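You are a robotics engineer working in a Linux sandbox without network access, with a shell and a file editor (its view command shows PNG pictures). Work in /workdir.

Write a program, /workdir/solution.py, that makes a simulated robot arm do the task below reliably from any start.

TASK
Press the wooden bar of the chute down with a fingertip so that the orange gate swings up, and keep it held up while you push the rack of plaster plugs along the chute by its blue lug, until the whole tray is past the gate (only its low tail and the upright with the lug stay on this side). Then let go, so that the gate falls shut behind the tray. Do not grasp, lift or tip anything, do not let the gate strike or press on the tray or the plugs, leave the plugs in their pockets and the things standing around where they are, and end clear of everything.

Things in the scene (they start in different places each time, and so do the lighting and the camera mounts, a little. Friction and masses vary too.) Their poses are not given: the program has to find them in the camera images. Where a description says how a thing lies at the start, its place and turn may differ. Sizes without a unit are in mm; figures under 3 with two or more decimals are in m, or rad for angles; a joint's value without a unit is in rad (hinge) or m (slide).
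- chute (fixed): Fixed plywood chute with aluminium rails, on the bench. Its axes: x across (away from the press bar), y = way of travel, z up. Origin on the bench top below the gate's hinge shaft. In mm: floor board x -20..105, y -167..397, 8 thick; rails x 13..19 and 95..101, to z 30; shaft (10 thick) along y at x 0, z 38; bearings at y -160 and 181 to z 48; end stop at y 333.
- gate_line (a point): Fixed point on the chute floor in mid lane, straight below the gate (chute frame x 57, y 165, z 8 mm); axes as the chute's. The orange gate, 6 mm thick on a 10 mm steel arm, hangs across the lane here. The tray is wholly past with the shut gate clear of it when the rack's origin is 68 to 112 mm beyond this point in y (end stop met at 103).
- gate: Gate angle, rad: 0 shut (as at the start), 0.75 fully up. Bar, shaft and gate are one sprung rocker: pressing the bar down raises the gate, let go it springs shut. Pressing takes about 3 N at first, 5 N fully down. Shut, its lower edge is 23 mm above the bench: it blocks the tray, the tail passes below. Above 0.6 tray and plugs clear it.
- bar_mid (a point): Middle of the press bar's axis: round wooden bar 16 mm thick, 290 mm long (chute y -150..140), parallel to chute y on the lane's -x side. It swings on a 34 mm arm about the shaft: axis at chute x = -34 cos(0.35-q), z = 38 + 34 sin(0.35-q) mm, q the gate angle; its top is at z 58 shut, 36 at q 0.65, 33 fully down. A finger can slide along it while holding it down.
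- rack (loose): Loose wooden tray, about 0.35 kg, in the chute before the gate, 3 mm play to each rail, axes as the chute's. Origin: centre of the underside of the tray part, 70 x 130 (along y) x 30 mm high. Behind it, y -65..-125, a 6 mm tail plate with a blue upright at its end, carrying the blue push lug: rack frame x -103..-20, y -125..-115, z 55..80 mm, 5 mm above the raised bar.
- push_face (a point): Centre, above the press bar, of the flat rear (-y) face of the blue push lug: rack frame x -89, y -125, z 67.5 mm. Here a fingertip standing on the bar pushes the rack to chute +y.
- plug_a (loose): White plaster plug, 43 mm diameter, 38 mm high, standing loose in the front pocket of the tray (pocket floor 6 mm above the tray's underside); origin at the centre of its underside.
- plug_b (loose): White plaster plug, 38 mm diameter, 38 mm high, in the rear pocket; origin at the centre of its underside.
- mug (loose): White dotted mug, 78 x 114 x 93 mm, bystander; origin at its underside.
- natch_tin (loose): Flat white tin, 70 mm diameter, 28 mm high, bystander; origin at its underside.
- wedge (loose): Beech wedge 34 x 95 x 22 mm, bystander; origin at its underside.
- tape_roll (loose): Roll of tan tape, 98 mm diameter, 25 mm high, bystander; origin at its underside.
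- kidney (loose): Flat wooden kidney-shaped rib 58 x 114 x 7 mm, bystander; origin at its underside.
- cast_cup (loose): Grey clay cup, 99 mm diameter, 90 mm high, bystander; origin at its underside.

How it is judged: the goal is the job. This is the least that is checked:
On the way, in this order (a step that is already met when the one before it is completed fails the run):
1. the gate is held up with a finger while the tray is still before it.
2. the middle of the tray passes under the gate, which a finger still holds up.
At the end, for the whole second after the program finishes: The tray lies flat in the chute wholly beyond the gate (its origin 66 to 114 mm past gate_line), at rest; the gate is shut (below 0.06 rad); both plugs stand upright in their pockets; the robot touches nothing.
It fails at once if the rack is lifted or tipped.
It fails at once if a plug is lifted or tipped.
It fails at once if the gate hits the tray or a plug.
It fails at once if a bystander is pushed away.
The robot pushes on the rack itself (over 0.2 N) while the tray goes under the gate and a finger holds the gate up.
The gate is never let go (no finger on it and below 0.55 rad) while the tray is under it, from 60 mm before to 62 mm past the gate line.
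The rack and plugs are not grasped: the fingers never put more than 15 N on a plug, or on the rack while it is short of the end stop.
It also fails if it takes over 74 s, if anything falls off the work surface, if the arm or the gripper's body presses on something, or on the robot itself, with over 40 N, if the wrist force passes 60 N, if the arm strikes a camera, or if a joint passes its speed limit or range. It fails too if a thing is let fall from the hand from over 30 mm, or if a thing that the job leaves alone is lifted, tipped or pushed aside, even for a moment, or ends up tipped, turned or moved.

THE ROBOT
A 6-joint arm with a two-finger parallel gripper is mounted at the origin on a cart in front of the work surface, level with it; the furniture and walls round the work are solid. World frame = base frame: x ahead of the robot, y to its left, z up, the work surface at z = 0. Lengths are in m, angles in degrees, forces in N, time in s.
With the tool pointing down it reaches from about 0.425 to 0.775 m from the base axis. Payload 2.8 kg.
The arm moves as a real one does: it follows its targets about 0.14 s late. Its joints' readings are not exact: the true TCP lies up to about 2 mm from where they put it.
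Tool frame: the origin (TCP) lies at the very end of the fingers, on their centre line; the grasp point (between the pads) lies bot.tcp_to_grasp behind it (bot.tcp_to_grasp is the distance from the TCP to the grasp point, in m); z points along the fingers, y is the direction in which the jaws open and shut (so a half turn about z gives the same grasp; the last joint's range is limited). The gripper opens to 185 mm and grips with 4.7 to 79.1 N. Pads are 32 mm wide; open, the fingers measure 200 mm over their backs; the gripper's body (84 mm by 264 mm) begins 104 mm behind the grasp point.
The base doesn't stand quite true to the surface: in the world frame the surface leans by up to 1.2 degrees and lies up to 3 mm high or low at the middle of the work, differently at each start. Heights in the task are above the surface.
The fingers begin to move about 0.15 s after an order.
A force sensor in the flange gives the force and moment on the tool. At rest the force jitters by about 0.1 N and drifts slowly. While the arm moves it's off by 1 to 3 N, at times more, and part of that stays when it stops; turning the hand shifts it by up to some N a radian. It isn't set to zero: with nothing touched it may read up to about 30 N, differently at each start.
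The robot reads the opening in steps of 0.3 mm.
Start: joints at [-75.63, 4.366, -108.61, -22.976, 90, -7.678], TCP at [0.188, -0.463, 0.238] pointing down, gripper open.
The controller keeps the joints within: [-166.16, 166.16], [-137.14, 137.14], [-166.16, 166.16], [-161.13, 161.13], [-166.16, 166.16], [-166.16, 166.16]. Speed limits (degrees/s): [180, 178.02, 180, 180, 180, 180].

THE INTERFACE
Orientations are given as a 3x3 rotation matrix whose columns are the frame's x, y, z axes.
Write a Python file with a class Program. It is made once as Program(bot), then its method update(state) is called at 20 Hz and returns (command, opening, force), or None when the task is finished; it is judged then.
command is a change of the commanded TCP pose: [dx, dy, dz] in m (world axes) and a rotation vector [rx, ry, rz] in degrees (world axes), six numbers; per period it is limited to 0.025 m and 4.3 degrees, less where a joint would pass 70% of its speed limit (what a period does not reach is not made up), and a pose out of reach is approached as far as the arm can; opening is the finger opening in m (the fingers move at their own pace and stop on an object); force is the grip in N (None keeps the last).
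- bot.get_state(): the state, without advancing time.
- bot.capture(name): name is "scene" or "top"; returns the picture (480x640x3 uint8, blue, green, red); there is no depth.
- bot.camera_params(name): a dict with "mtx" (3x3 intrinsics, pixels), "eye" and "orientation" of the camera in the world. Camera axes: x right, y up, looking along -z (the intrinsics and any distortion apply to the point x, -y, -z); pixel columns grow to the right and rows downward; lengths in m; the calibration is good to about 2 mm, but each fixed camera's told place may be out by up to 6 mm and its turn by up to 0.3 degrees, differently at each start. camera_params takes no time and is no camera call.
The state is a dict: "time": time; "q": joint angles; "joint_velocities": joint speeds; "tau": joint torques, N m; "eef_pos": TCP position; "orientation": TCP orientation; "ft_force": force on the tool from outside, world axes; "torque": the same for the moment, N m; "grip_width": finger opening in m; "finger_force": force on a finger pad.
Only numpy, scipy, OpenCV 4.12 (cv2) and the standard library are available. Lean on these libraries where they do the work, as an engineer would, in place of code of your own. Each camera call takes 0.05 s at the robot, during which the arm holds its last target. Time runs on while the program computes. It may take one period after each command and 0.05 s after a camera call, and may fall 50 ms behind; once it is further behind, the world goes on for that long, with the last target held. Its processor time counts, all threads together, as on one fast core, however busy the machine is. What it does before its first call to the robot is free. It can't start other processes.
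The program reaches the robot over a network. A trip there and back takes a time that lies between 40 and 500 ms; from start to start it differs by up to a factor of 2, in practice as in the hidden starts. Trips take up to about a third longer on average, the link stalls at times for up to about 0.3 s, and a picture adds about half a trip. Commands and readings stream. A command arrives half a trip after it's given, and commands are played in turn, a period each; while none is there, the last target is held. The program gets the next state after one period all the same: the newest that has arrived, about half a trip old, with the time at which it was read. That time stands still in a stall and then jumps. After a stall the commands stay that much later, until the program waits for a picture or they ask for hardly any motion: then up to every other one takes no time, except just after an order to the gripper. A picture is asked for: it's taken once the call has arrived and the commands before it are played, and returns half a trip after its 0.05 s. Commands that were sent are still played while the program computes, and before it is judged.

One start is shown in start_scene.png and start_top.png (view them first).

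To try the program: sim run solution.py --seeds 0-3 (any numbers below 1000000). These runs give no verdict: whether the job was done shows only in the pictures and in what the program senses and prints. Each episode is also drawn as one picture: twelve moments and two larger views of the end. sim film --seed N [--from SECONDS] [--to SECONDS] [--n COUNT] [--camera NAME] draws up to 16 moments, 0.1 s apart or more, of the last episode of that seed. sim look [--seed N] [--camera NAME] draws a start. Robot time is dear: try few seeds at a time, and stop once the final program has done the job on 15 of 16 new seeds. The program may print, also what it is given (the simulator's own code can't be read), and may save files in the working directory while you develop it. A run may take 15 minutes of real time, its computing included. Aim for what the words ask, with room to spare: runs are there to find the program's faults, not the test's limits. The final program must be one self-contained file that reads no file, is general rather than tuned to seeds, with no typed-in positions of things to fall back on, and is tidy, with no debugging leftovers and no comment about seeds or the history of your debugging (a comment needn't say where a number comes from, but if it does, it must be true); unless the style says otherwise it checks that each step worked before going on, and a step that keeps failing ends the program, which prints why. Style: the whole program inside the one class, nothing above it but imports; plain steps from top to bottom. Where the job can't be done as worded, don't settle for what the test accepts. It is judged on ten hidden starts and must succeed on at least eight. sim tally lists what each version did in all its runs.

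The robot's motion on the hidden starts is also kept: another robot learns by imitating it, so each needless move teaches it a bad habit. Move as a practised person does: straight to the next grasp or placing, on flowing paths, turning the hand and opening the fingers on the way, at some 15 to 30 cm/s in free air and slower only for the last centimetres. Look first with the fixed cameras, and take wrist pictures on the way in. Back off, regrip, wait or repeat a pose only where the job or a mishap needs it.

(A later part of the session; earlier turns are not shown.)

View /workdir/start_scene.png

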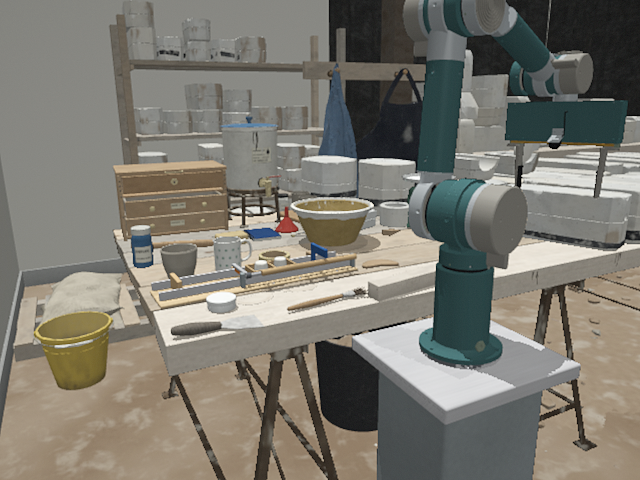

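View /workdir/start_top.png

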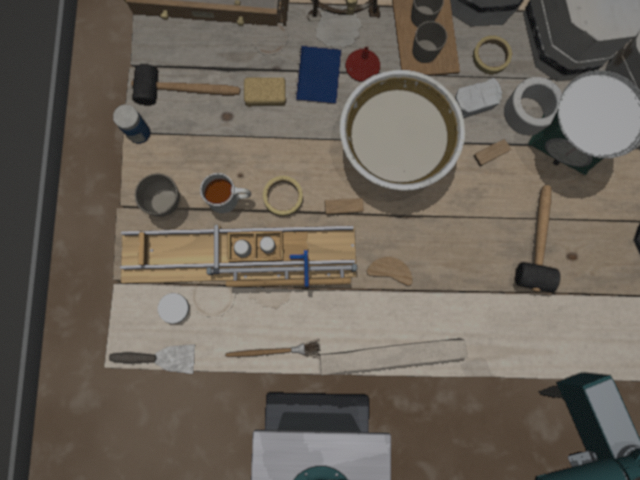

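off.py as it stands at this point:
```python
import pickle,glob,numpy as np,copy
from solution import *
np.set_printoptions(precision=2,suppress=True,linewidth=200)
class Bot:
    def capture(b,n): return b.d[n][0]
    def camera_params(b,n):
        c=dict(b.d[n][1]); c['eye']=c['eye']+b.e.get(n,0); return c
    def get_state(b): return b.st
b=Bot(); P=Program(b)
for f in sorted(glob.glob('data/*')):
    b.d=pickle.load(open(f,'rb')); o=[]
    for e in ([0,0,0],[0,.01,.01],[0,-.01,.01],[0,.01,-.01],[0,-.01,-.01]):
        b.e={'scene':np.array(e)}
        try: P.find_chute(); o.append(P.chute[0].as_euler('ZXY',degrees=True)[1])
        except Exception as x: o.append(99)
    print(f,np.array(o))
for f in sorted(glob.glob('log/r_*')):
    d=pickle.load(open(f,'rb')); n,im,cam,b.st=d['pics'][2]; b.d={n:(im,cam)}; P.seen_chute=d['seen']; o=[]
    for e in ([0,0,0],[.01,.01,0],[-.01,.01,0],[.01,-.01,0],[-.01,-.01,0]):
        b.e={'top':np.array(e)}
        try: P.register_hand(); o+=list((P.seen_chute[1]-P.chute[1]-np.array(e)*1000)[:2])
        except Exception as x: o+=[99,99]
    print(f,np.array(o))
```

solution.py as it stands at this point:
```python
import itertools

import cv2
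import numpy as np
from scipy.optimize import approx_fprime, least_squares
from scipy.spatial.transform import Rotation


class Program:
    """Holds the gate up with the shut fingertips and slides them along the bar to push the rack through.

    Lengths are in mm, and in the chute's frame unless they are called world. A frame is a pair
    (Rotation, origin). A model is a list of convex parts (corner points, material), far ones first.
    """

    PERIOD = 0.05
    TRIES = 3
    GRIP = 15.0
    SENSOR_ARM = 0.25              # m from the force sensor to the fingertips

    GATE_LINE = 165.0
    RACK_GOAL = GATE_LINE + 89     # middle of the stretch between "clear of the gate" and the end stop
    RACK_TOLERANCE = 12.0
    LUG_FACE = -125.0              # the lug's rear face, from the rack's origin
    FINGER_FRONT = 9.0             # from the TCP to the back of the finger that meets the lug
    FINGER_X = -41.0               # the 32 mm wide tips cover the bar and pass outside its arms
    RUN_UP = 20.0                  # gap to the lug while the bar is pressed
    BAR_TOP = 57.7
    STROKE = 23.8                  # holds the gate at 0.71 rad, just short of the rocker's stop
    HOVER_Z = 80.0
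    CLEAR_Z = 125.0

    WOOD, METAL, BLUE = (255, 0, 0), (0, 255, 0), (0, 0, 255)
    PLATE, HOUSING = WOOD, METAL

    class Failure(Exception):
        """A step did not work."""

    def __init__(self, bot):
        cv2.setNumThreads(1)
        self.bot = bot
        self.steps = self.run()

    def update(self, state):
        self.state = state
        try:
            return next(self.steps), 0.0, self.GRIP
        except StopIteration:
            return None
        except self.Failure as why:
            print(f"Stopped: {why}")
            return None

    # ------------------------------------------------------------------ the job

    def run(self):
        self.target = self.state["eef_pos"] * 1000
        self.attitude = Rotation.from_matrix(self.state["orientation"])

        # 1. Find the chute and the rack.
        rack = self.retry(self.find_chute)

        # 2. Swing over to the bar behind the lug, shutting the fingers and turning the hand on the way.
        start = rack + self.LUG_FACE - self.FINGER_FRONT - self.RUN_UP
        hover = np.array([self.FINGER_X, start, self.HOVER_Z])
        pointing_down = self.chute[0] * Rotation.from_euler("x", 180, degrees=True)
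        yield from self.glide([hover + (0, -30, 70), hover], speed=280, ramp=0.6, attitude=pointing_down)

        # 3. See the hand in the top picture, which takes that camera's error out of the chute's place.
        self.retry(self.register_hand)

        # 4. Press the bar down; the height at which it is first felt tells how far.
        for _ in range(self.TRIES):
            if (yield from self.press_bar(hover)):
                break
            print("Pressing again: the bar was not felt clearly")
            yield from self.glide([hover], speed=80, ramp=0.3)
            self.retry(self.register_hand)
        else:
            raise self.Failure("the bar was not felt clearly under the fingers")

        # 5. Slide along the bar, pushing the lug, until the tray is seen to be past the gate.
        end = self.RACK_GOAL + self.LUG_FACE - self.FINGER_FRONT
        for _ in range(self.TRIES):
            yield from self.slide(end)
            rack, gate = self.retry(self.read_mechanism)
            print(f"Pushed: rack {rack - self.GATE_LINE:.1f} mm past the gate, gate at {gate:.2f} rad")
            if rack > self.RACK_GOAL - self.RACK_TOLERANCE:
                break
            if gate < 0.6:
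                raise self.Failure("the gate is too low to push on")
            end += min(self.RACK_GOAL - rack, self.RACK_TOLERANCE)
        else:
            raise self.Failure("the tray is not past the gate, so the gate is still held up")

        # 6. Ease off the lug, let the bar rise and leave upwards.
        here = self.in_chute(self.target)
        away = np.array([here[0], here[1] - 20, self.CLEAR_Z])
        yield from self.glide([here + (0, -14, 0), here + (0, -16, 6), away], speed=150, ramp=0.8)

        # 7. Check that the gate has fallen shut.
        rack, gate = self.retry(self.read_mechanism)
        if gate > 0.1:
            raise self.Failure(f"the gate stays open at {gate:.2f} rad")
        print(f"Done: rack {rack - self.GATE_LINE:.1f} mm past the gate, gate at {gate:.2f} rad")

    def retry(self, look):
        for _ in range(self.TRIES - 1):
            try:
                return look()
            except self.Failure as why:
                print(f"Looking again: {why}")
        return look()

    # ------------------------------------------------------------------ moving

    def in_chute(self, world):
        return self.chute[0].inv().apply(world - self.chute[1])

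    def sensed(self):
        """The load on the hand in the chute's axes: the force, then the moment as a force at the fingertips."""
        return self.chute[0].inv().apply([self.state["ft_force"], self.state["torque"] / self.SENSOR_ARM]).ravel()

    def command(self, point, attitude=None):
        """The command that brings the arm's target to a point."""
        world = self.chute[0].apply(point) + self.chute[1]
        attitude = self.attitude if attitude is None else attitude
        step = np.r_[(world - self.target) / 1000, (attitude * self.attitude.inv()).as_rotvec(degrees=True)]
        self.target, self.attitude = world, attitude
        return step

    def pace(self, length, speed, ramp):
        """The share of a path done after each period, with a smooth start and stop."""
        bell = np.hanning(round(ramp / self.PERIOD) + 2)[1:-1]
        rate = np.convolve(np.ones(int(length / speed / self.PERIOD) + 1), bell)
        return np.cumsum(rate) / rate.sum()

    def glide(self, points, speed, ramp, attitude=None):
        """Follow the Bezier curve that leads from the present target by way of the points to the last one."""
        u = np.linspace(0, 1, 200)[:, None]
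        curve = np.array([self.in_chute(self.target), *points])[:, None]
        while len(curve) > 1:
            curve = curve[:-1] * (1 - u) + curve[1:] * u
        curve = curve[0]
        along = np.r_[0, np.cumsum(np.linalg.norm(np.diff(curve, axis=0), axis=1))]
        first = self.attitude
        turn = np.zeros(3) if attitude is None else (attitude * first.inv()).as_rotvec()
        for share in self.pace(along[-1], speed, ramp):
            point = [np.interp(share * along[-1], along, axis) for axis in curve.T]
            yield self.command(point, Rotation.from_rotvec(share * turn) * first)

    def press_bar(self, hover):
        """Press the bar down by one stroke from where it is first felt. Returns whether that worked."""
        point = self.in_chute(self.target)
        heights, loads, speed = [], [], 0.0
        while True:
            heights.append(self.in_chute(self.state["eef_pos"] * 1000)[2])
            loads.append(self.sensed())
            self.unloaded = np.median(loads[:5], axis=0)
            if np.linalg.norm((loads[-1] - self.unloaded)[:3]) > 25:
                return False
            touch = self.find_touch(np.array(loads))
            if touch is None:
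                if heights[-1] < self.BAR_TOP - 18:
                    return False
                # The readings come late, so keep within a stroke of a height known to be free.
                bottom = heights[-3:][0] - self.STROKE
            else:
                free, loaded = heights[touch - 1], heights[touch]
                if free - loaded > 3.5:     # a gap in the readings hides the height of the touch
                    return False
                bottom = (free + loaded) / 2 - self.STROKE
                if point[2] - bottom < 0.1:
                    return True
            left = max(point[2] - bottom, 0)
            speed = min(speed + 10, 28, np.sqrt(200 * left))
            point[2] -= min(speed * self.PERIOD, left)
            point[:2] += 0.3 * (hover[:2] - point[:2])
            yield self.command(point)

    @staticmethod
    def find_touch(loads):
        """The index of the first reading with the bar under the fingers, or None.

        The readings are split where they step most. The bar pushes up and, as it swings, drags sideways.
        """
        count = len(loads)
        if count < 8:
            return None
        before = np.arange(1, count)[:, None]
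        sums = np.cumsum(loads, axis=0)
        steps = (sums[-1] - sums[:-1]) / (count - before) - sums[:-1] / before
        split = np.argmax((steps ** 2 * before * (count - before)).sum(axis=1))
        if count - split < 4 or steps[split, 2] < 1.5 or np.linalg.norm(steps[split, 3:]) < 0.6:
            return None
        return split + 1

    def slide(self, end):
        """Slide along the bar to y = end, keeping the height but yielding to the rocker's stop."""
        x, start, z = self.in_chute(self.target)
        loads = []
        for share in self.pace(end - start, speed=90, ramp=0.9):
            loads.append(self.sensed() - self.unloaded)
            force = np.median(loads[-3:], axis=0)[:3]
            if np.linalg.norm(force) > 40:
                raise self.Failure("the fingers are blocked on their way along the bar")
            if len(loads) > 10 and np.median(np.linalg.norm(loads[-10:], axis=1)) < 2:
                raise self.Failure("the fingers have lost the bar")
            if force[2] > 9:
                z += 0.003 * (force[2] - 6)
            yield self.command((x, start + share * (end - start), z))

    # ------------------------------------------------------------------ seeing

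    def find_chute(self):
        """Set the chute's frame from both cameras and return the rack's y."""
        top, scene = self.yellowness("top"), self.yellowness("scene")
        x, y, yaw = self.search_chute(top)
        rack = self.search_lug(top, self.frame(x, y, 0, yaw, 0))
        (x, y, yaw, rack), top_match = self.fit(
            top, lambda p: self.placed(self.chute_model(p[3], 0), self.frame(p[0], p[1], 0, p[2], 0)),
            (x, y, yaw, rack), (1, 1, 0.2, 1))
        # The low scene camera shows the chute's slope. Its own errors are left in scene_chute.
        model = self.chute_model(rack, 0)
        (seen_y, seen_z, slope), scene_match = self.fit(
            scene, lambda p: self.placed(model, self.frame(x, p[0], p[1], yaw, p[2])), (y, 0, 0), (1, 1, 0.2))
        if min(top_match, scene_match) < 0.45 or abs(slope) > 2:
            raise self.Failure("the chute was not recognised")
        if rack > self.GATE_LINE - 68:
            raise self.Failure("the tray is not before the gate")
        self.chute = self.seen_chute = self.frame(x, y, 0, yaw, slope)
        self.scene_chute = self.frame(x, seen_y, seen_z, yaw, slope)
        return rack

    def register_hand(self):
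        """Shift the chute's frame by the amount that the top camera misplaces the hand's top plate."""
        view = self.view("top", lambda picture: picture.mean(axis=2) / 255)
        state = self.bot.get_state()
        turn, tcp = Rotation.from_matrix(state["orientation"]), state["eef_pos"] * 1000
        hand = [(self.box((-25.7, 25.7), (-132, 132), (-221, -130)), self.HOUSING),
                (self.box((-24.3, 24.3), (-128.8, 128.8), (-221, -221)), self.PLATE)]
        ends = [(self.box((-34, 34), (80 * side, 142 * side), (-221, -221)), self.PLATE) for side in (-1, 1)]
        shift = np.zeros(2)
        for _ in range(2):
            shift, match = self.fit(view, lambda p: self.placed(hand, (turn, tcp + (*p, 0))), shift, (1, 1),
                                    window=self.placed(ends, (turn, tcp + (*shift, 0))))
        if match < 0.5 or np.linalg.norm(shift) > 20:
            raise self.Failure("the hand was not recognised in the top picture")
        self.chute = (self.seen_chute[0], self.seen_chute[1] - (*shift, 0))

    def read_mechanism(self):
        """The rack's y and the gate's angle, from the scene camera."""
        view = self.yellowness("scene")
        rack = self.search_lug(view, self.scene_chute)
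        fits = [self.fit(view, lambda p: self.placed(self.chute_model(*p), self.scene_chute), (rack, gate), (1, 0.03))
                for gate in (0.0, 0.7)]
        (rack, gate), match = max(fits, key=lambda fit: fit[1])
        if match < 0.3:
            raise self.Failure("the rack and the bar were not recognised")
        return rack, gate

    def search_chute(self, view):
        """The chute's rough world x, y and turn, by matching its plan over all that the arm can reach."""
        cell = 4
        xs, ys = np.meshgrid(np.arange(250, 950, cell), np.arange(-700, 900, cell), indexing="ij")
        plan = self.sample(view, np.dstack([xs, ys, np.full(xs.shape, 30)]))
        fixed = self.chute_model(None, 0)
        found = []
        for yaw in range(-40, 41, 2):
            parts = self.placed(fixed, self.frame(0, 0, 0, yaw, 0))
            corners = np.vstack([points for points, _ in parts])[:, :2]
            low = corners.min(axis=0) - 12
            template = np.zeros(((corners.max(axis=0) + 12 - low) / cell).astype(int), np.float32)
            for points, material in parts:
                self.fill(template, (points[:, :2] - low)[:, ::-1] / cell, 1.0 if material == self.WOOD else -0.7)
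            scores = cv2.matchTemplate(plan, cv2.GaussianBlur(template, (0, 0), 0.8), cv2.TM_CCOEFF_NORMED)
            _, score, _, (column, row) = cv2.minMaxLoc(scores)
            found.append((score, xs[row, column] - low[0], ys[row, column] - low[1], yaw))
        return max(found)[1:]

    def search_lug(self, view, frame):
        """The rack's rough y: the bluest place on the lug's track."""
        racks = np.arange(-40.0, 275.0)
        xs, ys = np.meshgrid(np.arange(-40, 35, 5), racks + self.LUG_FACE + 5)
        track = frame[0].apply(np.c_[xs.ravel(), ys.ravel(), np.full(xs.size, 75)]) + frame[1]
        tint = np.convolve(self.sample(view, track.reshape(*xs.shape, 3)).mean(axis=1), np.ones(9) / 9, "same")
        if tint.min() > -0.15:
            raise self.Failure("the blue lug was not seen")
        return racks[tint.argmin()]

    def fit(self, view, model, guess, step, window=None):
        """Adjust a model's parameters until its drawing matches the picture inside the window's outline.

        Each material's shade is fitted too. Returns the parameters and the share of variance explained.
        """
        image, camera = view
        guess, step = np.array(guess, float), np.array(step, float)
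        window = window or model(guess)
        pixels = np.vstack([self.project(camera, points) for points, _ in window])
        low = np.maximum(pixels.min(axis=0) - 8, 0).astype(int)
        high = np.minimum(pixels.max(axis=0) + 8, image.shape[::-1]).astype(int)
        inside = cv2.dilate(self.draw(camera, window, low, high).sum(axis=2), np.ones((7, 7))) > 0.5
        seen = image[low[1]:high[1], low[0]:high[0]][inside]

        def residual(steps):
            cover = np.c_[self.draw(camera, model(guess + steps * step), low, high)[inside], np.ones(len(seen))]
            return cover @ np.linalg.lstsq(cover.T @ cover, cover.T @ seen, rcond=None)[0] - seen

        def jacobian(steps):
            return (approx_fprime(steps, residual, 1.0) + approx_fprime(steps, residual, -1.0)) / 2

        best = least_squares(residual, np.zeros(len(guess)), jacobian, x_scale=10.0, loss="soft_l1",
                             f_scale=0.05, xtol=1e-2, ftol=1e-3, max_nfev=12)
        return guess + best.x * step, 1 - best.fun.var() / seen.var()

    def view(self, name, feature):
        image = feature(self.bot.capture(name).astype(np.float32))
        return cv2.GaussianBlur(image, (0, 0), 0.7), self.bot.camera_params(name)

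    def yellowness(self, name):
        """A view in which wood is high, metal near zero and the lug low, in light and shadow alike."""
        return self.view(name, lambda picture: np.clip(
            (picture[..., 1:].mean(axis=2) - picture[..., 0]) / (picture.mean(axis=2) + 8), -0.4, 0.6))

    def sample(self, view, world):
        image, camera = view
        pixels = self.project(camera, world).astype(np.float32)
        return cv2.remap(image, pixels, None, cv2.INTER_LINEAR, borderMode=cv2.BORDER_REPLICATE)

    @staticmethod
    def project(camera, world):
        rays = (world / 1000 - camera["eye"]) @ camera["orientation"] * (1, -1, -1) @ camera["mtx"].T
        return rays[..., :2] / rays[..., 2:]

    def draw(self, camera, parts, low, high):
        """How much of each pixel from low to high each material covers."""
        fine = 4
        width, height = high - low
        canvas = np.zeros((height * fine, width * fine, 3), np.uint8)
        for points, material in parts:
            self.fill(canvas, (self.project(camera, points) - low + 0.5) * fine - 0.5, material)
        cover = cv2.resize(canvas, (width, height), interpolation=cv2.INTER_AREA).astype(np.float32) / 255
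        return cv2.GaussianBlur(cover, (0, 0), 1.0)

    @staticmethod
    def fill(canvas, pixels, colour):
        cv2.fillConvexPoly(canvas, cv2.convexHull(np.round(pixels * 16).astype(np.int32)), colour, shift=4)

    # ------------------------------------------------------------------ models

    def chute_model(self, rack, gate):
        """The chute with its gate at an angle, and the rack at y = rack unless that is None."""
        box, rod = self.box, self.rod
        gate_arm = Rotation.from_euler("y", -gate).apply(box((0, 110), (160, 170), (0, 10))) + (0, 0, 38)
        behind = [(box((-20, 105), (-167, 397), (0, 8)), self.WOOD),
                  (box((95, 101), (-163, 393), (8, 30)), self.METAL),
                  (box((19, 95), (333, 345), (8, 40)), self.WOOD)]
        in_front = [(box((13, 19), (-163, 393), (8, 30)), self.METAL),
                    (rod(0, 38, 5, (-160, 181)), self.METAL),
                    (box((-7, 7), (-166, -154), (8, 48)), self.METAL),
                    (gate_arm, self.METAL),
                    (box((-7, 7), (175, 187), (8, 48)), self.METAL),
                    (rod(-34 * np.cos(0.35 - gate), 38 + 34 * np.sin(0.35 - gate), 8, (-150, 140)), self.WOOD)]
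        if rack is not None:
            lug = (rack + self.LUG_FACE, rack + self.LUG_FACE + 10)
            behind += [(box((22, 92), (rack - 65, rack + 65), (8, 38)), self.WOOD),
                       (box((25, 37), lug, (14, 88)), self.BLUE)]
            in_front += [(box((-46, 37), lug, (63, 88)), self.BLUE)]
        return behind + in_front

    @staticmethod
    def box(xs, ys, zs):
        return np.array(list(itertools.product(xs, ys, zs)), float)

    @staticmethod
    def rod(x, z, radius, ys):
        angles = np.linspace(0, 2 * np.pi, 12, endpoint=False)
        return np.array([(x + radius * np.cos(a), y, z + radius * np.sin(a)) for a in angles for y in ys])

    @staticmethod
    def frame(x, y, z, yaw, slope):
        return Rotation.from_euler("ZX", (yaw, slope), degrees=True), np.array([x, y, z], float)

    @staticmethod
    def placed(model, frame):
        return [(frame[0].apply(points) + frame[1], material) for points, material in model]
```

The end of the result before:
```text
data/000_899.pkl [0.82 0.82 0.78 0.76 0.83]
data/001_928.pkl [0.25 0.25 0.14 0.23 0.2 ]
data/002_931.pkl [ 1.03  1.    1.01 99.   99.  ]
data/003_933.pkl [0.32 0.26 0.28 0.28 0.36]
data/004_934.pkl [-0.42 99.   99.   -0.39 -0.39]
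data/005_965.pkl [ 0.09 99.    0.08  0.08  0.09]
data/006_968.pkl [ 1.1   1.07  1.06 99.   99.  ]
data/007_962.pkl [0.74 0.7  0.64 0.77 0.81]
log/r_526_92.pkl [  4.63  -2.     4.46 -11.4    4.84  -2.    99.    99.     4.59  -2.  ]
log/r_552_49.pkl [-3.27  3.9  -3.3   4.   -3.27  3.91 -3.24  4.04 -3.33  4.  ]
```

```bash
cd /workdir; python3 - <<'E'
s=open('solution.py').read()
def rep(a,b):
    global s
    assert s.count(a)==1,a
    s=s.replace(a,b)
rep("(x, y, yaw, rack), (1, 1, 0.2, 1))","[(x, y, yaw, rack)], (1, 1, 0.2, 1))")
rep("""self.frame(x, p[0], p[1], yaw, p[2])), (y, 0, 0), (1, 1, 0.2))""","""self.frame(x, p[0], p[1], yaw, p[2])),
            itertools.product((y - 10, y, y + 10), range(-24, 25, 6), [0]), (1, 1, 0.2))""")
a=s.index("        shift = np.zeros(2)"); b=s.index("        if match < 0.5")
s=s[:a]+'''        shift, match = self.fit(
            view, lambda p: self.placed(hand, (turn, tcp + (*p, 0))),
            itertools.product(range(-15, 16, 5), repeat=2), (1, 1),
            window=lambda p: self.placed(ends, (turn, tcp + (*p, 0))))
'''+s[b:]
a=s.index("        fits = [self.fit"); b=s.index("        if match < 0.3")
s=s[:a]+'''        (rack, gate), match = self.fit(
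            view, lambda p: self.placed(self.chute_model(*p), self.scene_chute),
            itertools.product([rack], np.linspace(0, 0.75, 4)), (1, 0.03))
'''+s[b:]
rep("match < 0.3","match < 0.4")
a=s.index("    def fit("); b=s.index("    def view(")
s=s[:a]+'''    def fit(self, view, model, guesses, step, window=None):
        """Adjust a model's parameters, from the best of the guesses, until its drawing matches the picture.

        They are compared within the outline of the window, by default the model itself, and each
        material's shade is fitted too. Returns the parameters and the share of variance explained.
        """
        image, camera = view

        def comparison(guess):
            parts = (window or model)(guess)
            pixels = np.vstack([self.project(camera, points) for points, _ in parts])
            low = np.maximum(pixels.min(axis=0) - 8, 0).astype(int)
            high = np.minimum(pixels.max(axis=0) + 8, image.shape[::-1]).astype(int)
            inside = cv2.dilate(self.draw(camera, parts, low, high).sum(axis=2), np.ones((7, 7))) > 0.5
            seen = image[low[1]:high[1], low[0]:high[0]][inside]

            def residual(steps):
                cover = self.draw(camera, model(guess + steps * step), low, high)[inside]
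                cover = np.c_[cover, np.ones(len(seen))]
                return (cover @ np.linalg.lstsq(cover.T @ cover, cover.T @ seen, rcond=None)[0] - seen) / seen.std()

            return residual

        zero = np.zeros(len(step))
        guess = min(np.array(list(guesses), float), key=lambda guess: comparison(guess)(zero).var())
        misfit = comparison(guess)
        best = least_squares(
            misfit, zero, lambda steps: (approx_fprime(steps, misfit, 1.0) + approx_fprime(steps, misfit, -1.0)) / 2,
            x_scale=10.0, loss="soft_l1", f_scale=0.3, xtol=1e-2, ftol=1e-3, max_nfev=12)
        return guess + best.x * step, 1 - best.fun.var()

'''+s[b:]
open('solution.py','w').write(s)
E
OMP_NUM_THREADS=1 python3 off.py; python3 mkdev.py p;  sim run dev.py --seeds 2,4,5,6
```

```text
data/000_899.pkl [0.8  0.82 0.83 0.8  0.8 ]
data/001_928.pkl [0.24 0.24 0.24 0.2  0.2 ]
data/002_931.pkl [1.02 1.   1.   1.05 1.05]
data/003_933.pkl [0.34 0.34 0.33 0.29 0.33]
data/004_934.pkl [-0.42 -0.41 -0.41 -0.4  -0.4 ]
data/005_965.pkl [0.11 0.1  0.09 0.08 0.09]
data/006_968.pkl [1.09 1.1  1.1  1.1  1.1 ]
data/007_962.pkl [0.77 0.76 0.76 0.75 0.78]
log/r_526_92.pkl [ 4.58 -1.96  4.58 -1.96  4.58 -1.96  4.58 -1.96  4.58 -1.96]
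log/r_552_49.pkl [-3.35  4.   -3.35  4.   -3.35  4.   -3.35  4.   -3.35  4.  ]
seed 2: ran (17.3 s, 0.53 s of it while the program computed)
  peaks (forces smoothed over 0.04 s; joint_speed as a share of its limit): {'wrist_N': 29.24, 'joint_speed': 0.18}
  printed:
    fit [534.16 -53.97 -10.54  62.99] 0.74
    fit [-52.8   -9.84   1.02] 0.78
    fit [ 4.91 -2.85] 0.69
    held True [-40.99999513 -91.00672259  33.27862927]
    fit [253.84   0.72] 0.74
    Pushed: rack 88.8 mm past the gate, gate at 0.72 rad
    fit [2.5478e+02 2.0000e-02] 0.74
    Done: rack 89.8 mm past the gate, gate at 0.02 rad
seed 4: ran (14.47 s, 0.56 s of it while the program computed)
  peaks (forces smoothed over 0.04 s; joint_speed as a share of its limit): {'wrist_N': 23.14, 'joint_speed': 0.19}
  printed:
    fit [535.71 -23.97   3.12  60.48] 0.69
    fit [-20.34   6.75  -0.42] 0.71
    fit [-5.17 -0.35] 0.82
    held True [-41.00001374 -93.51530767  37.80440758]
    fit [252.     0.74] 0.72
    Pushed: rack 87.0 mm past the gate, gate at 0.74 rad
    fit [ 2.5229e+02 -1.0000e-02] 0.71
    Done: rack 87.3 mm past the gate, gate at -0.01 rad
seed 5: ran (17.12 s, 0.64 s of it while the program computed)
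  peaks (forces smoothed over 0.04 s; joint_speed as a share of its limit): {'wrist_N': 25.77, 'joint_speed': 0.19}
  printed:
    fit [587.35  20.19  -5.85  50.3 ] 0.69
    fit [27.47  2.01  0.77] 0.66
    fit [-1.54 -1.27] 0.87
    held True [ -41.00000182 -103.70118892   33.95742489]
    fit [250.82   0.71] 0.68
    Pushed: rack 85.8 mm past the gate, gate at 0.71 rad
    fit [251.74  -0.  ] 0.65
    Done: rack 86.7 mm past the gate, gate at -0.00 rad
seed 6: ran (16.66 s, 0.57 s of it while the program computed)
  peaks (forces smoothed over 0.04 s; joint_speed as a share of its limit): {'wrist_N': 21.26, 'joint_speed': 0.18}
  printed:
    fit [561.55 -50.87  -3.01  59.99] 0.73
    fit [-43.49   8.87   0.11] 0.71
    fit [ 1.61 -4.85] 0.9
    held True [-40.99999295 -94.01142329  38.10268047]
    fit [254.34   0.67] 0.72
    Pushed: rack 89.3 mm past the gate, gate at 0.67 rad
    fit [ 2.5501e+02 -1.0000e-02] 0.7
    Done: rack 90.0 mm past the gate, gate at -0.01 rad
seed 2 drawn, picture: /workdir/pics/film_15_2.png
seed 4 drawn, picture: /workdir/pics/film_15_4.png
seed 5 drawn, picture: /workdir/pics/film_15_5.png
seed 6 drawn, picture: /workdir/pics/film_15_6.png
4 run
```

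```bash
cd /workdir; cat > st.py <<'E'
import pickle,glob,numpy as np,sys
np.set_printoptions(precision=2,suppress=True,linewidth=200)
for f in sorted(glob.glob('log/r_*')):
    d=pickle.load(open(f,'rb')); R,o=d['chute']; L=d['log']
    T=np.array([t for t,_,_ in L]); C=R.inv().apply(np.array([p for _,p,_ in L])-o); M=R.inv().apply(np.array([s['eef_pos']*1000 for *_,s in L])-o)
    F=R.inv().apply(np.array([s['ft_force'] for *_,s in L]))-d['unl'][:3]
    sl=np.where(T=='slide')[0]; held=C[sl[0],2]; m=sl[M[sl,1]>C[sl[0],1]+20]
    pr=np.where((T=='probe')|(T=='leave'))[0]; k=pr[np.argmax(F[pr,2]>7.5)] if len(pr) else 0
    p=np.where(T=='press')[0]; fr=p[M[p,2]>held+25.5]; ld=p[M[p,2]<held+22]
    print(f,'held %.1f rise %.2f'%(held,C[sl[-1],2]-held),'z-held',np.array([M[m,2].min(),M[m,2].max()])-held,'x',np.array([M[m,0].min(),M[m,0].max()]),'stop-held %.2f'%(M[k,2]-held),'Fmax',np.abs(F[sl]).max(0),'free Fz max %.1f'%F[fr,2].max(),'loaded',F[ld].mean(0))
E
python3 st.py
```

```text
log/r_526_92.pkl held 38.1 rise 0.00 z-held [-0.12  0.81] x [-43.77 -42.54] stop-held -1.56 Fmax [4.19 9.6  5.99] free Fz max 0.6 loaded [-4.78 -0.11  5.1 ]
log/r_534_-53.pkl held 33.3 rise 0.00 z-held [-1.64  0.27] x [-43.25 -40.75] stop-held -2.21 Fmax [5.28 9.14 5.92] free Fz max 0.9 loaded [-6.   -0.07  5.44]
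log/r_535_-23.pkl held 37.8 rise 0.14 z-held [-0.43  0.52] x [-42.59 -40.18] stop-held 0.33 Fmax [ 5.26 13.52 10.63] free Fz max 0.6 loaded [-5.63  0.18  5.43]
log/r_552_49.pkl held 35.6 rise -0.00 z-held [-1.25 -0.8 ] x [-44.1  -42.43] stop-held -1.37 Fmax [4.85 8.39 8.13] free Fz max 1.1 loaded [-5.29  0.59  5.64]
log/r_561_-50.pkl held 38.1 rise 0.00 z-held [-0.64  1.22] x [-43.46 -41.38] stop-held -1.45 Fmax [4.61 7.19 5.62] free Fz max 0.5 loaded [-5.31  0.08  5.56]
log/r_587_20.pkl held 34.0 rise 0.00 z-held [-0.46  0.32] x [-43.06 -41.04] stop-held -1.00 Fmax [4.51 9.79 6.35] free Fz max 1.3 loaded [-4.73  0.08  5.35]
```

```bash
cd /workdir; python3 - <<'E'
s=open('solution.py').read()
def rep(a,b):
    global s
    assert s.count(a)==1,a
    s=s.replace(a,b)
rep('# middle of the stretch between "clear of the gate" and the end stop','# well clear of the gate and short of the end stop')
rep("""        self.bot = bot
""","""        self.bot = bot
        self.state = None
        self.target = self.attitude = None          # the TCP pose commanded so far, in the world
        self.top_chute = self.scene_chute = None    # the chute's frame as each camera has it
        self.chute = None                           # the chute's frame as the arm has it
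        self.unloaded = None                        # the force sensor's reading with nothing touched
""")
s=s.replace("self.seen_chute","self.top_chute")
open('solution.py','w').write(s)
E
sed -i 's/seen_chute/top_chute/g' mkdev.py off.py; sed -n 1,125p solution.py; sim run solution.py --seeds 100-107
```

```text
import itertools

import cv2
import numpy as np
from scipy.optimize import approx_fprime, least_squares
from scipy.spatial.transform import Rotation


class Program:
    """Holds the gate up with the shut fingertips and slides them along the bar to push the rack through.

    Lengths are in mm, and in the chute's frame unless they are called world. A frame is a pair
    (Rotation, origin). A model is a list of convex parts (corner points, material), far ones first.
    """

    PERIOD = 0.05
    TRIES = 3
    GRIP = 15.0
    SENSOR_ARM = 0.25              # m from the force sensor to the fingertips

    GATE_LINE = 165.0
    RACK_GOAL = GATE_LINE + 89     # well clear of the gate and short of the end stop
    RACK_TOLERANCE = 12.0
    LUG_FACE = -125.0              # the lug's rear face, from the rack's origin
    FINGER_FRONT = 9.0             # from the TCP to the back of the finger that meets the lug
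    FINGER_X = -41.0               # the 32 mm wide tips cover the bar and pass outside its arms
    RUN_UP = 20.0                  # gap to the lug while the bar is pressed
    BAR_TOP = 57.7
    STROKE = 23.8                  # holds the gate at 0.71 rad, just short of the rocker's stop
    HOVER_Z = 80.0
    CLEAR_Z = 125.0

    WOOD, METAL, BLUE = (255, 0, 0), (0, 255, 0), (0, 0, 255)
    PLATE, HOUSING = WOOD, METAL

    class Failure(Exception):
        """A step did not work."""

    def __init__(self, bot):
        cv2.setNumThreads(1)
        self.bot = bot
        self.state = None
        self.target = self.attitude = None          # the TCP pose commanded so far, in the world
        self.top_chute = self.scene_chute = None    # the chute's frame as each camera has it
        self.chute = None                           # the chute's frame as the arm has it
        self.unloaded = None                        # the force sensor's reading with nothing touched
        self.steps = self.run()

    def update(self, state):
        self.state = state
        try:
            return next(self.steps), 0.0, self.GRIP
        except StopIteration:
            return None
        except self.Failure as why:
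            print(f"Stopped: {why}")
            return None

    # ------------------------------------------------------------------ the job

    def run(self):
        self.target = self.state["eef_pos"] * 1000
        self.attitude = Rotation.from_matrix(self.state["orientation"])

        # 1. Find the chute and the rack.
        rack = self.retry(self.find_chute)

        # 2. Swing over to the bar behind the lug, shutting the fingers and turning the hand on the way.
        start = rack + self.LUG_FACE - self.FINGER_FRONT - self.RUN_UP
        hover = np.array([self.FINGER_X, start, self.HOVER_Z])
        pointing_down = self.chute[0] * Rotation.from_euler("x", 180, degrees=True)
        yield from self.glide([hover + (0, -30, 70), hover], speed=280, ramp=0.6, attitude=pointing_down)

        # 3. See the hand in the top picture, which takes that camera's error out of the chute's place.
        self.retry(self.register_hand)

        # 4. Press the bar down; the height at which it is first felt tells how far.
        for _ in range(self.TRIES):
            if (yield from self.press_bar(hover)):
                break
            print("Pressing again: the bar was not felt clearly")
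            yield from self.glide([hover], speed=80, ramp=0.3)
            self.retry(self.register_hand)
        else:
            raise self.Failure("the bar was not felt clearly under the fingers")

        # 5. Slide along the bar, pushing the lug, until the tray is seen to be past the gate.
        end = self.RACK_GOAL + self.LUG_FACE - self.FINGER_FRONT
        for _ in range(self.TRIES):
            yield from self.slide(end)
            rack, gate = self.retry(self.read_mechanism)
            print(f"Pushed: rack {rack - self.GATE_LINE:.1f} mm past the gate, gate at {gate:.2f} rad")
            if rack > self.RACK_GOAL - self.RACK_TOLERANCE:
                break
            if gate < 0.6:
                raise self.Failure("the gate is too low to push on")
            end += min(self.RACK_GOAL - rack, self.RACK_TOLERANCE)
        else:
            raise self.Failure("the tray is not past the gate, so the gate is still held up")

        # 6. Ease off the lug, let the bar rise and leave upwards.
        here = self.in_chute(self.target)
        away = np.array([here[0], here[1] - 20, self.CLEAR_Z])
        yield from self.glide([here + (0, -14, 0), here + (0, -16, 6), away], speed=150, ramp=0.8)

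        # 7. Check that the gate has fallen shut.
        rack, gate = self.retry(self.read_mechanism)
        if gate > 0.1:
            raise self.Failure(f"the gate stays open at {gate:.2f} rad")
        print(f"Done: rack {rack - self.GATE_LINE:.1f} mm past the gate, gate at {gate:.2f} rad")

    def retry(self, look):
        for _ in range(self.TRIES - 1):
            try:
                return look()
            except self.Failure as why:
                print(f"Looking again: {why}")
        return look()

    # ------------------------------------------------------------------ moving

    def in_chute(self, world):
        return self.chute[0].inv().apply(world - self.chute[1])

    def sensed(self):
seed 100: ran (12.67 s, 0.38 s of it while the program computed)
  peaks (forces smoothed over 0.04 s; joint_speed as a share of its limit): {'wrist_N': 9.35, 'joint_speed': 0.19}
  printed:
    Pushed: rack 86.9 mm past the gate, gate at 0.73 rad
    Done: rack 87.4 mm past the gate, gate at -0.00 rad
seed 101: ran (13.27 s, 0.53 s of it while the program computed)
  peaks (forces smoothed over 0.04 s; joint_speed as a share of its limit): {'wrist_N': 8.66, 'joint_speed': 0.21}
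  printed:
    Pushed: rack 88.2 mm past the gate, gate at 0.72 rad
    Done: rack 89.0 mm past the gate, gate at 0.03 rad
seed 102: ran (13.91 s, 0.47 s of it while the program computed)
  peaks (forces smoothed over 0.04 s; joint_speed as a share of its limit): {'wrist_N': 19.61, 'joint_speed': 0.19}
  printed:
    Pushed: rack 85.2 mm past the gate, gate at 0.70 rad
    Done: rack 85.9 mm past the gate, gate at -0.00 rad
seed 103: ran (13.05 s, 0.43 s of it while the program computed)
  peaks (forces smoothed over 0.04 s; joint_speed as a share of its limit): {'wrist_N': 13.84, 'joint_speed': 0.2}
  printed:
    Pushed: rack 88.0 mm past the gate, gate at 0.76 rad
    Done: rack 87.9 mm past the gate, gate at 0.02 rad
seed 104: ran (12.79 s, 0.37 s of it while the program computed)
  peaks (forces smoothed over 0.04 s; joint_speed as a share of its limit): {'wrist_N': 9.63, 'joint_speed': 0.19}
  printed:
    Pushed: rack 86.4 mm past the gate, gate at 0.74 rad
    Done: rack 86.4 mm past the gate, gate at -0.01 rad
seed 105: ran (13.15 s, 0.28 s of it while the program computed)
  peaks (forces smoothed over 0.04 s; joint_speed as a share of its limit): {'wrist_N': 8.42, 'joint_speed': 0.19}
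  printed:
    Pushed: rack 89.4 mm past the gate, gate at 0.69 rad
    Done: rack 89.8 mm past the gate, gate at -0.00 rad
seed 106: ran (13.27 s, 0.42 s of it while the program computed)
  peaks (forces smoothed over 0.04 s; joint_speed as a share of its limit): {'wrist_N': 8.72, 'joint_speed': 0.19}
  printed:
    Pushed: rack 87.3 mm past the gate, gate at 0.72 rad
    Done: rack 88.0 mm past the gate, gate at 0.01 rad
seed 107: ran (12.51 s, 0.38 s of it while the program computed)
  peaks (forces smoothed over 0.04 s; joint_speed as a share of its limit): {'wrist_N': 9.13, 'joint_speed': 0.22}
  printed:
    Pushed: rack 85.6 mm past the gate, gate at 0.67 rad
    Done: rack 87.1 mm past the gate, gate at 0.00 rad
seed 100 drawn, picture: /workdir/pics/film_23_100.png
seed 101 drawn, picture: /workdir/pics/film_23_101.png
seed 102 drawn, picture: /workdir/pics/film_23_102.png
seed 103 drawn, picture: /workdir/pics/film_23_103.png
seed 104 drawn, picture: /workdir/pics/film_23_104.png
seed 105 drawn, picture: /workdir/pics/film_23_105.png
seed 106 drawn, picture: /workdir/pics/film_23_106.png
seed 107 drawn, picture: /workdir/pics/film_23_107.png
8 run
```

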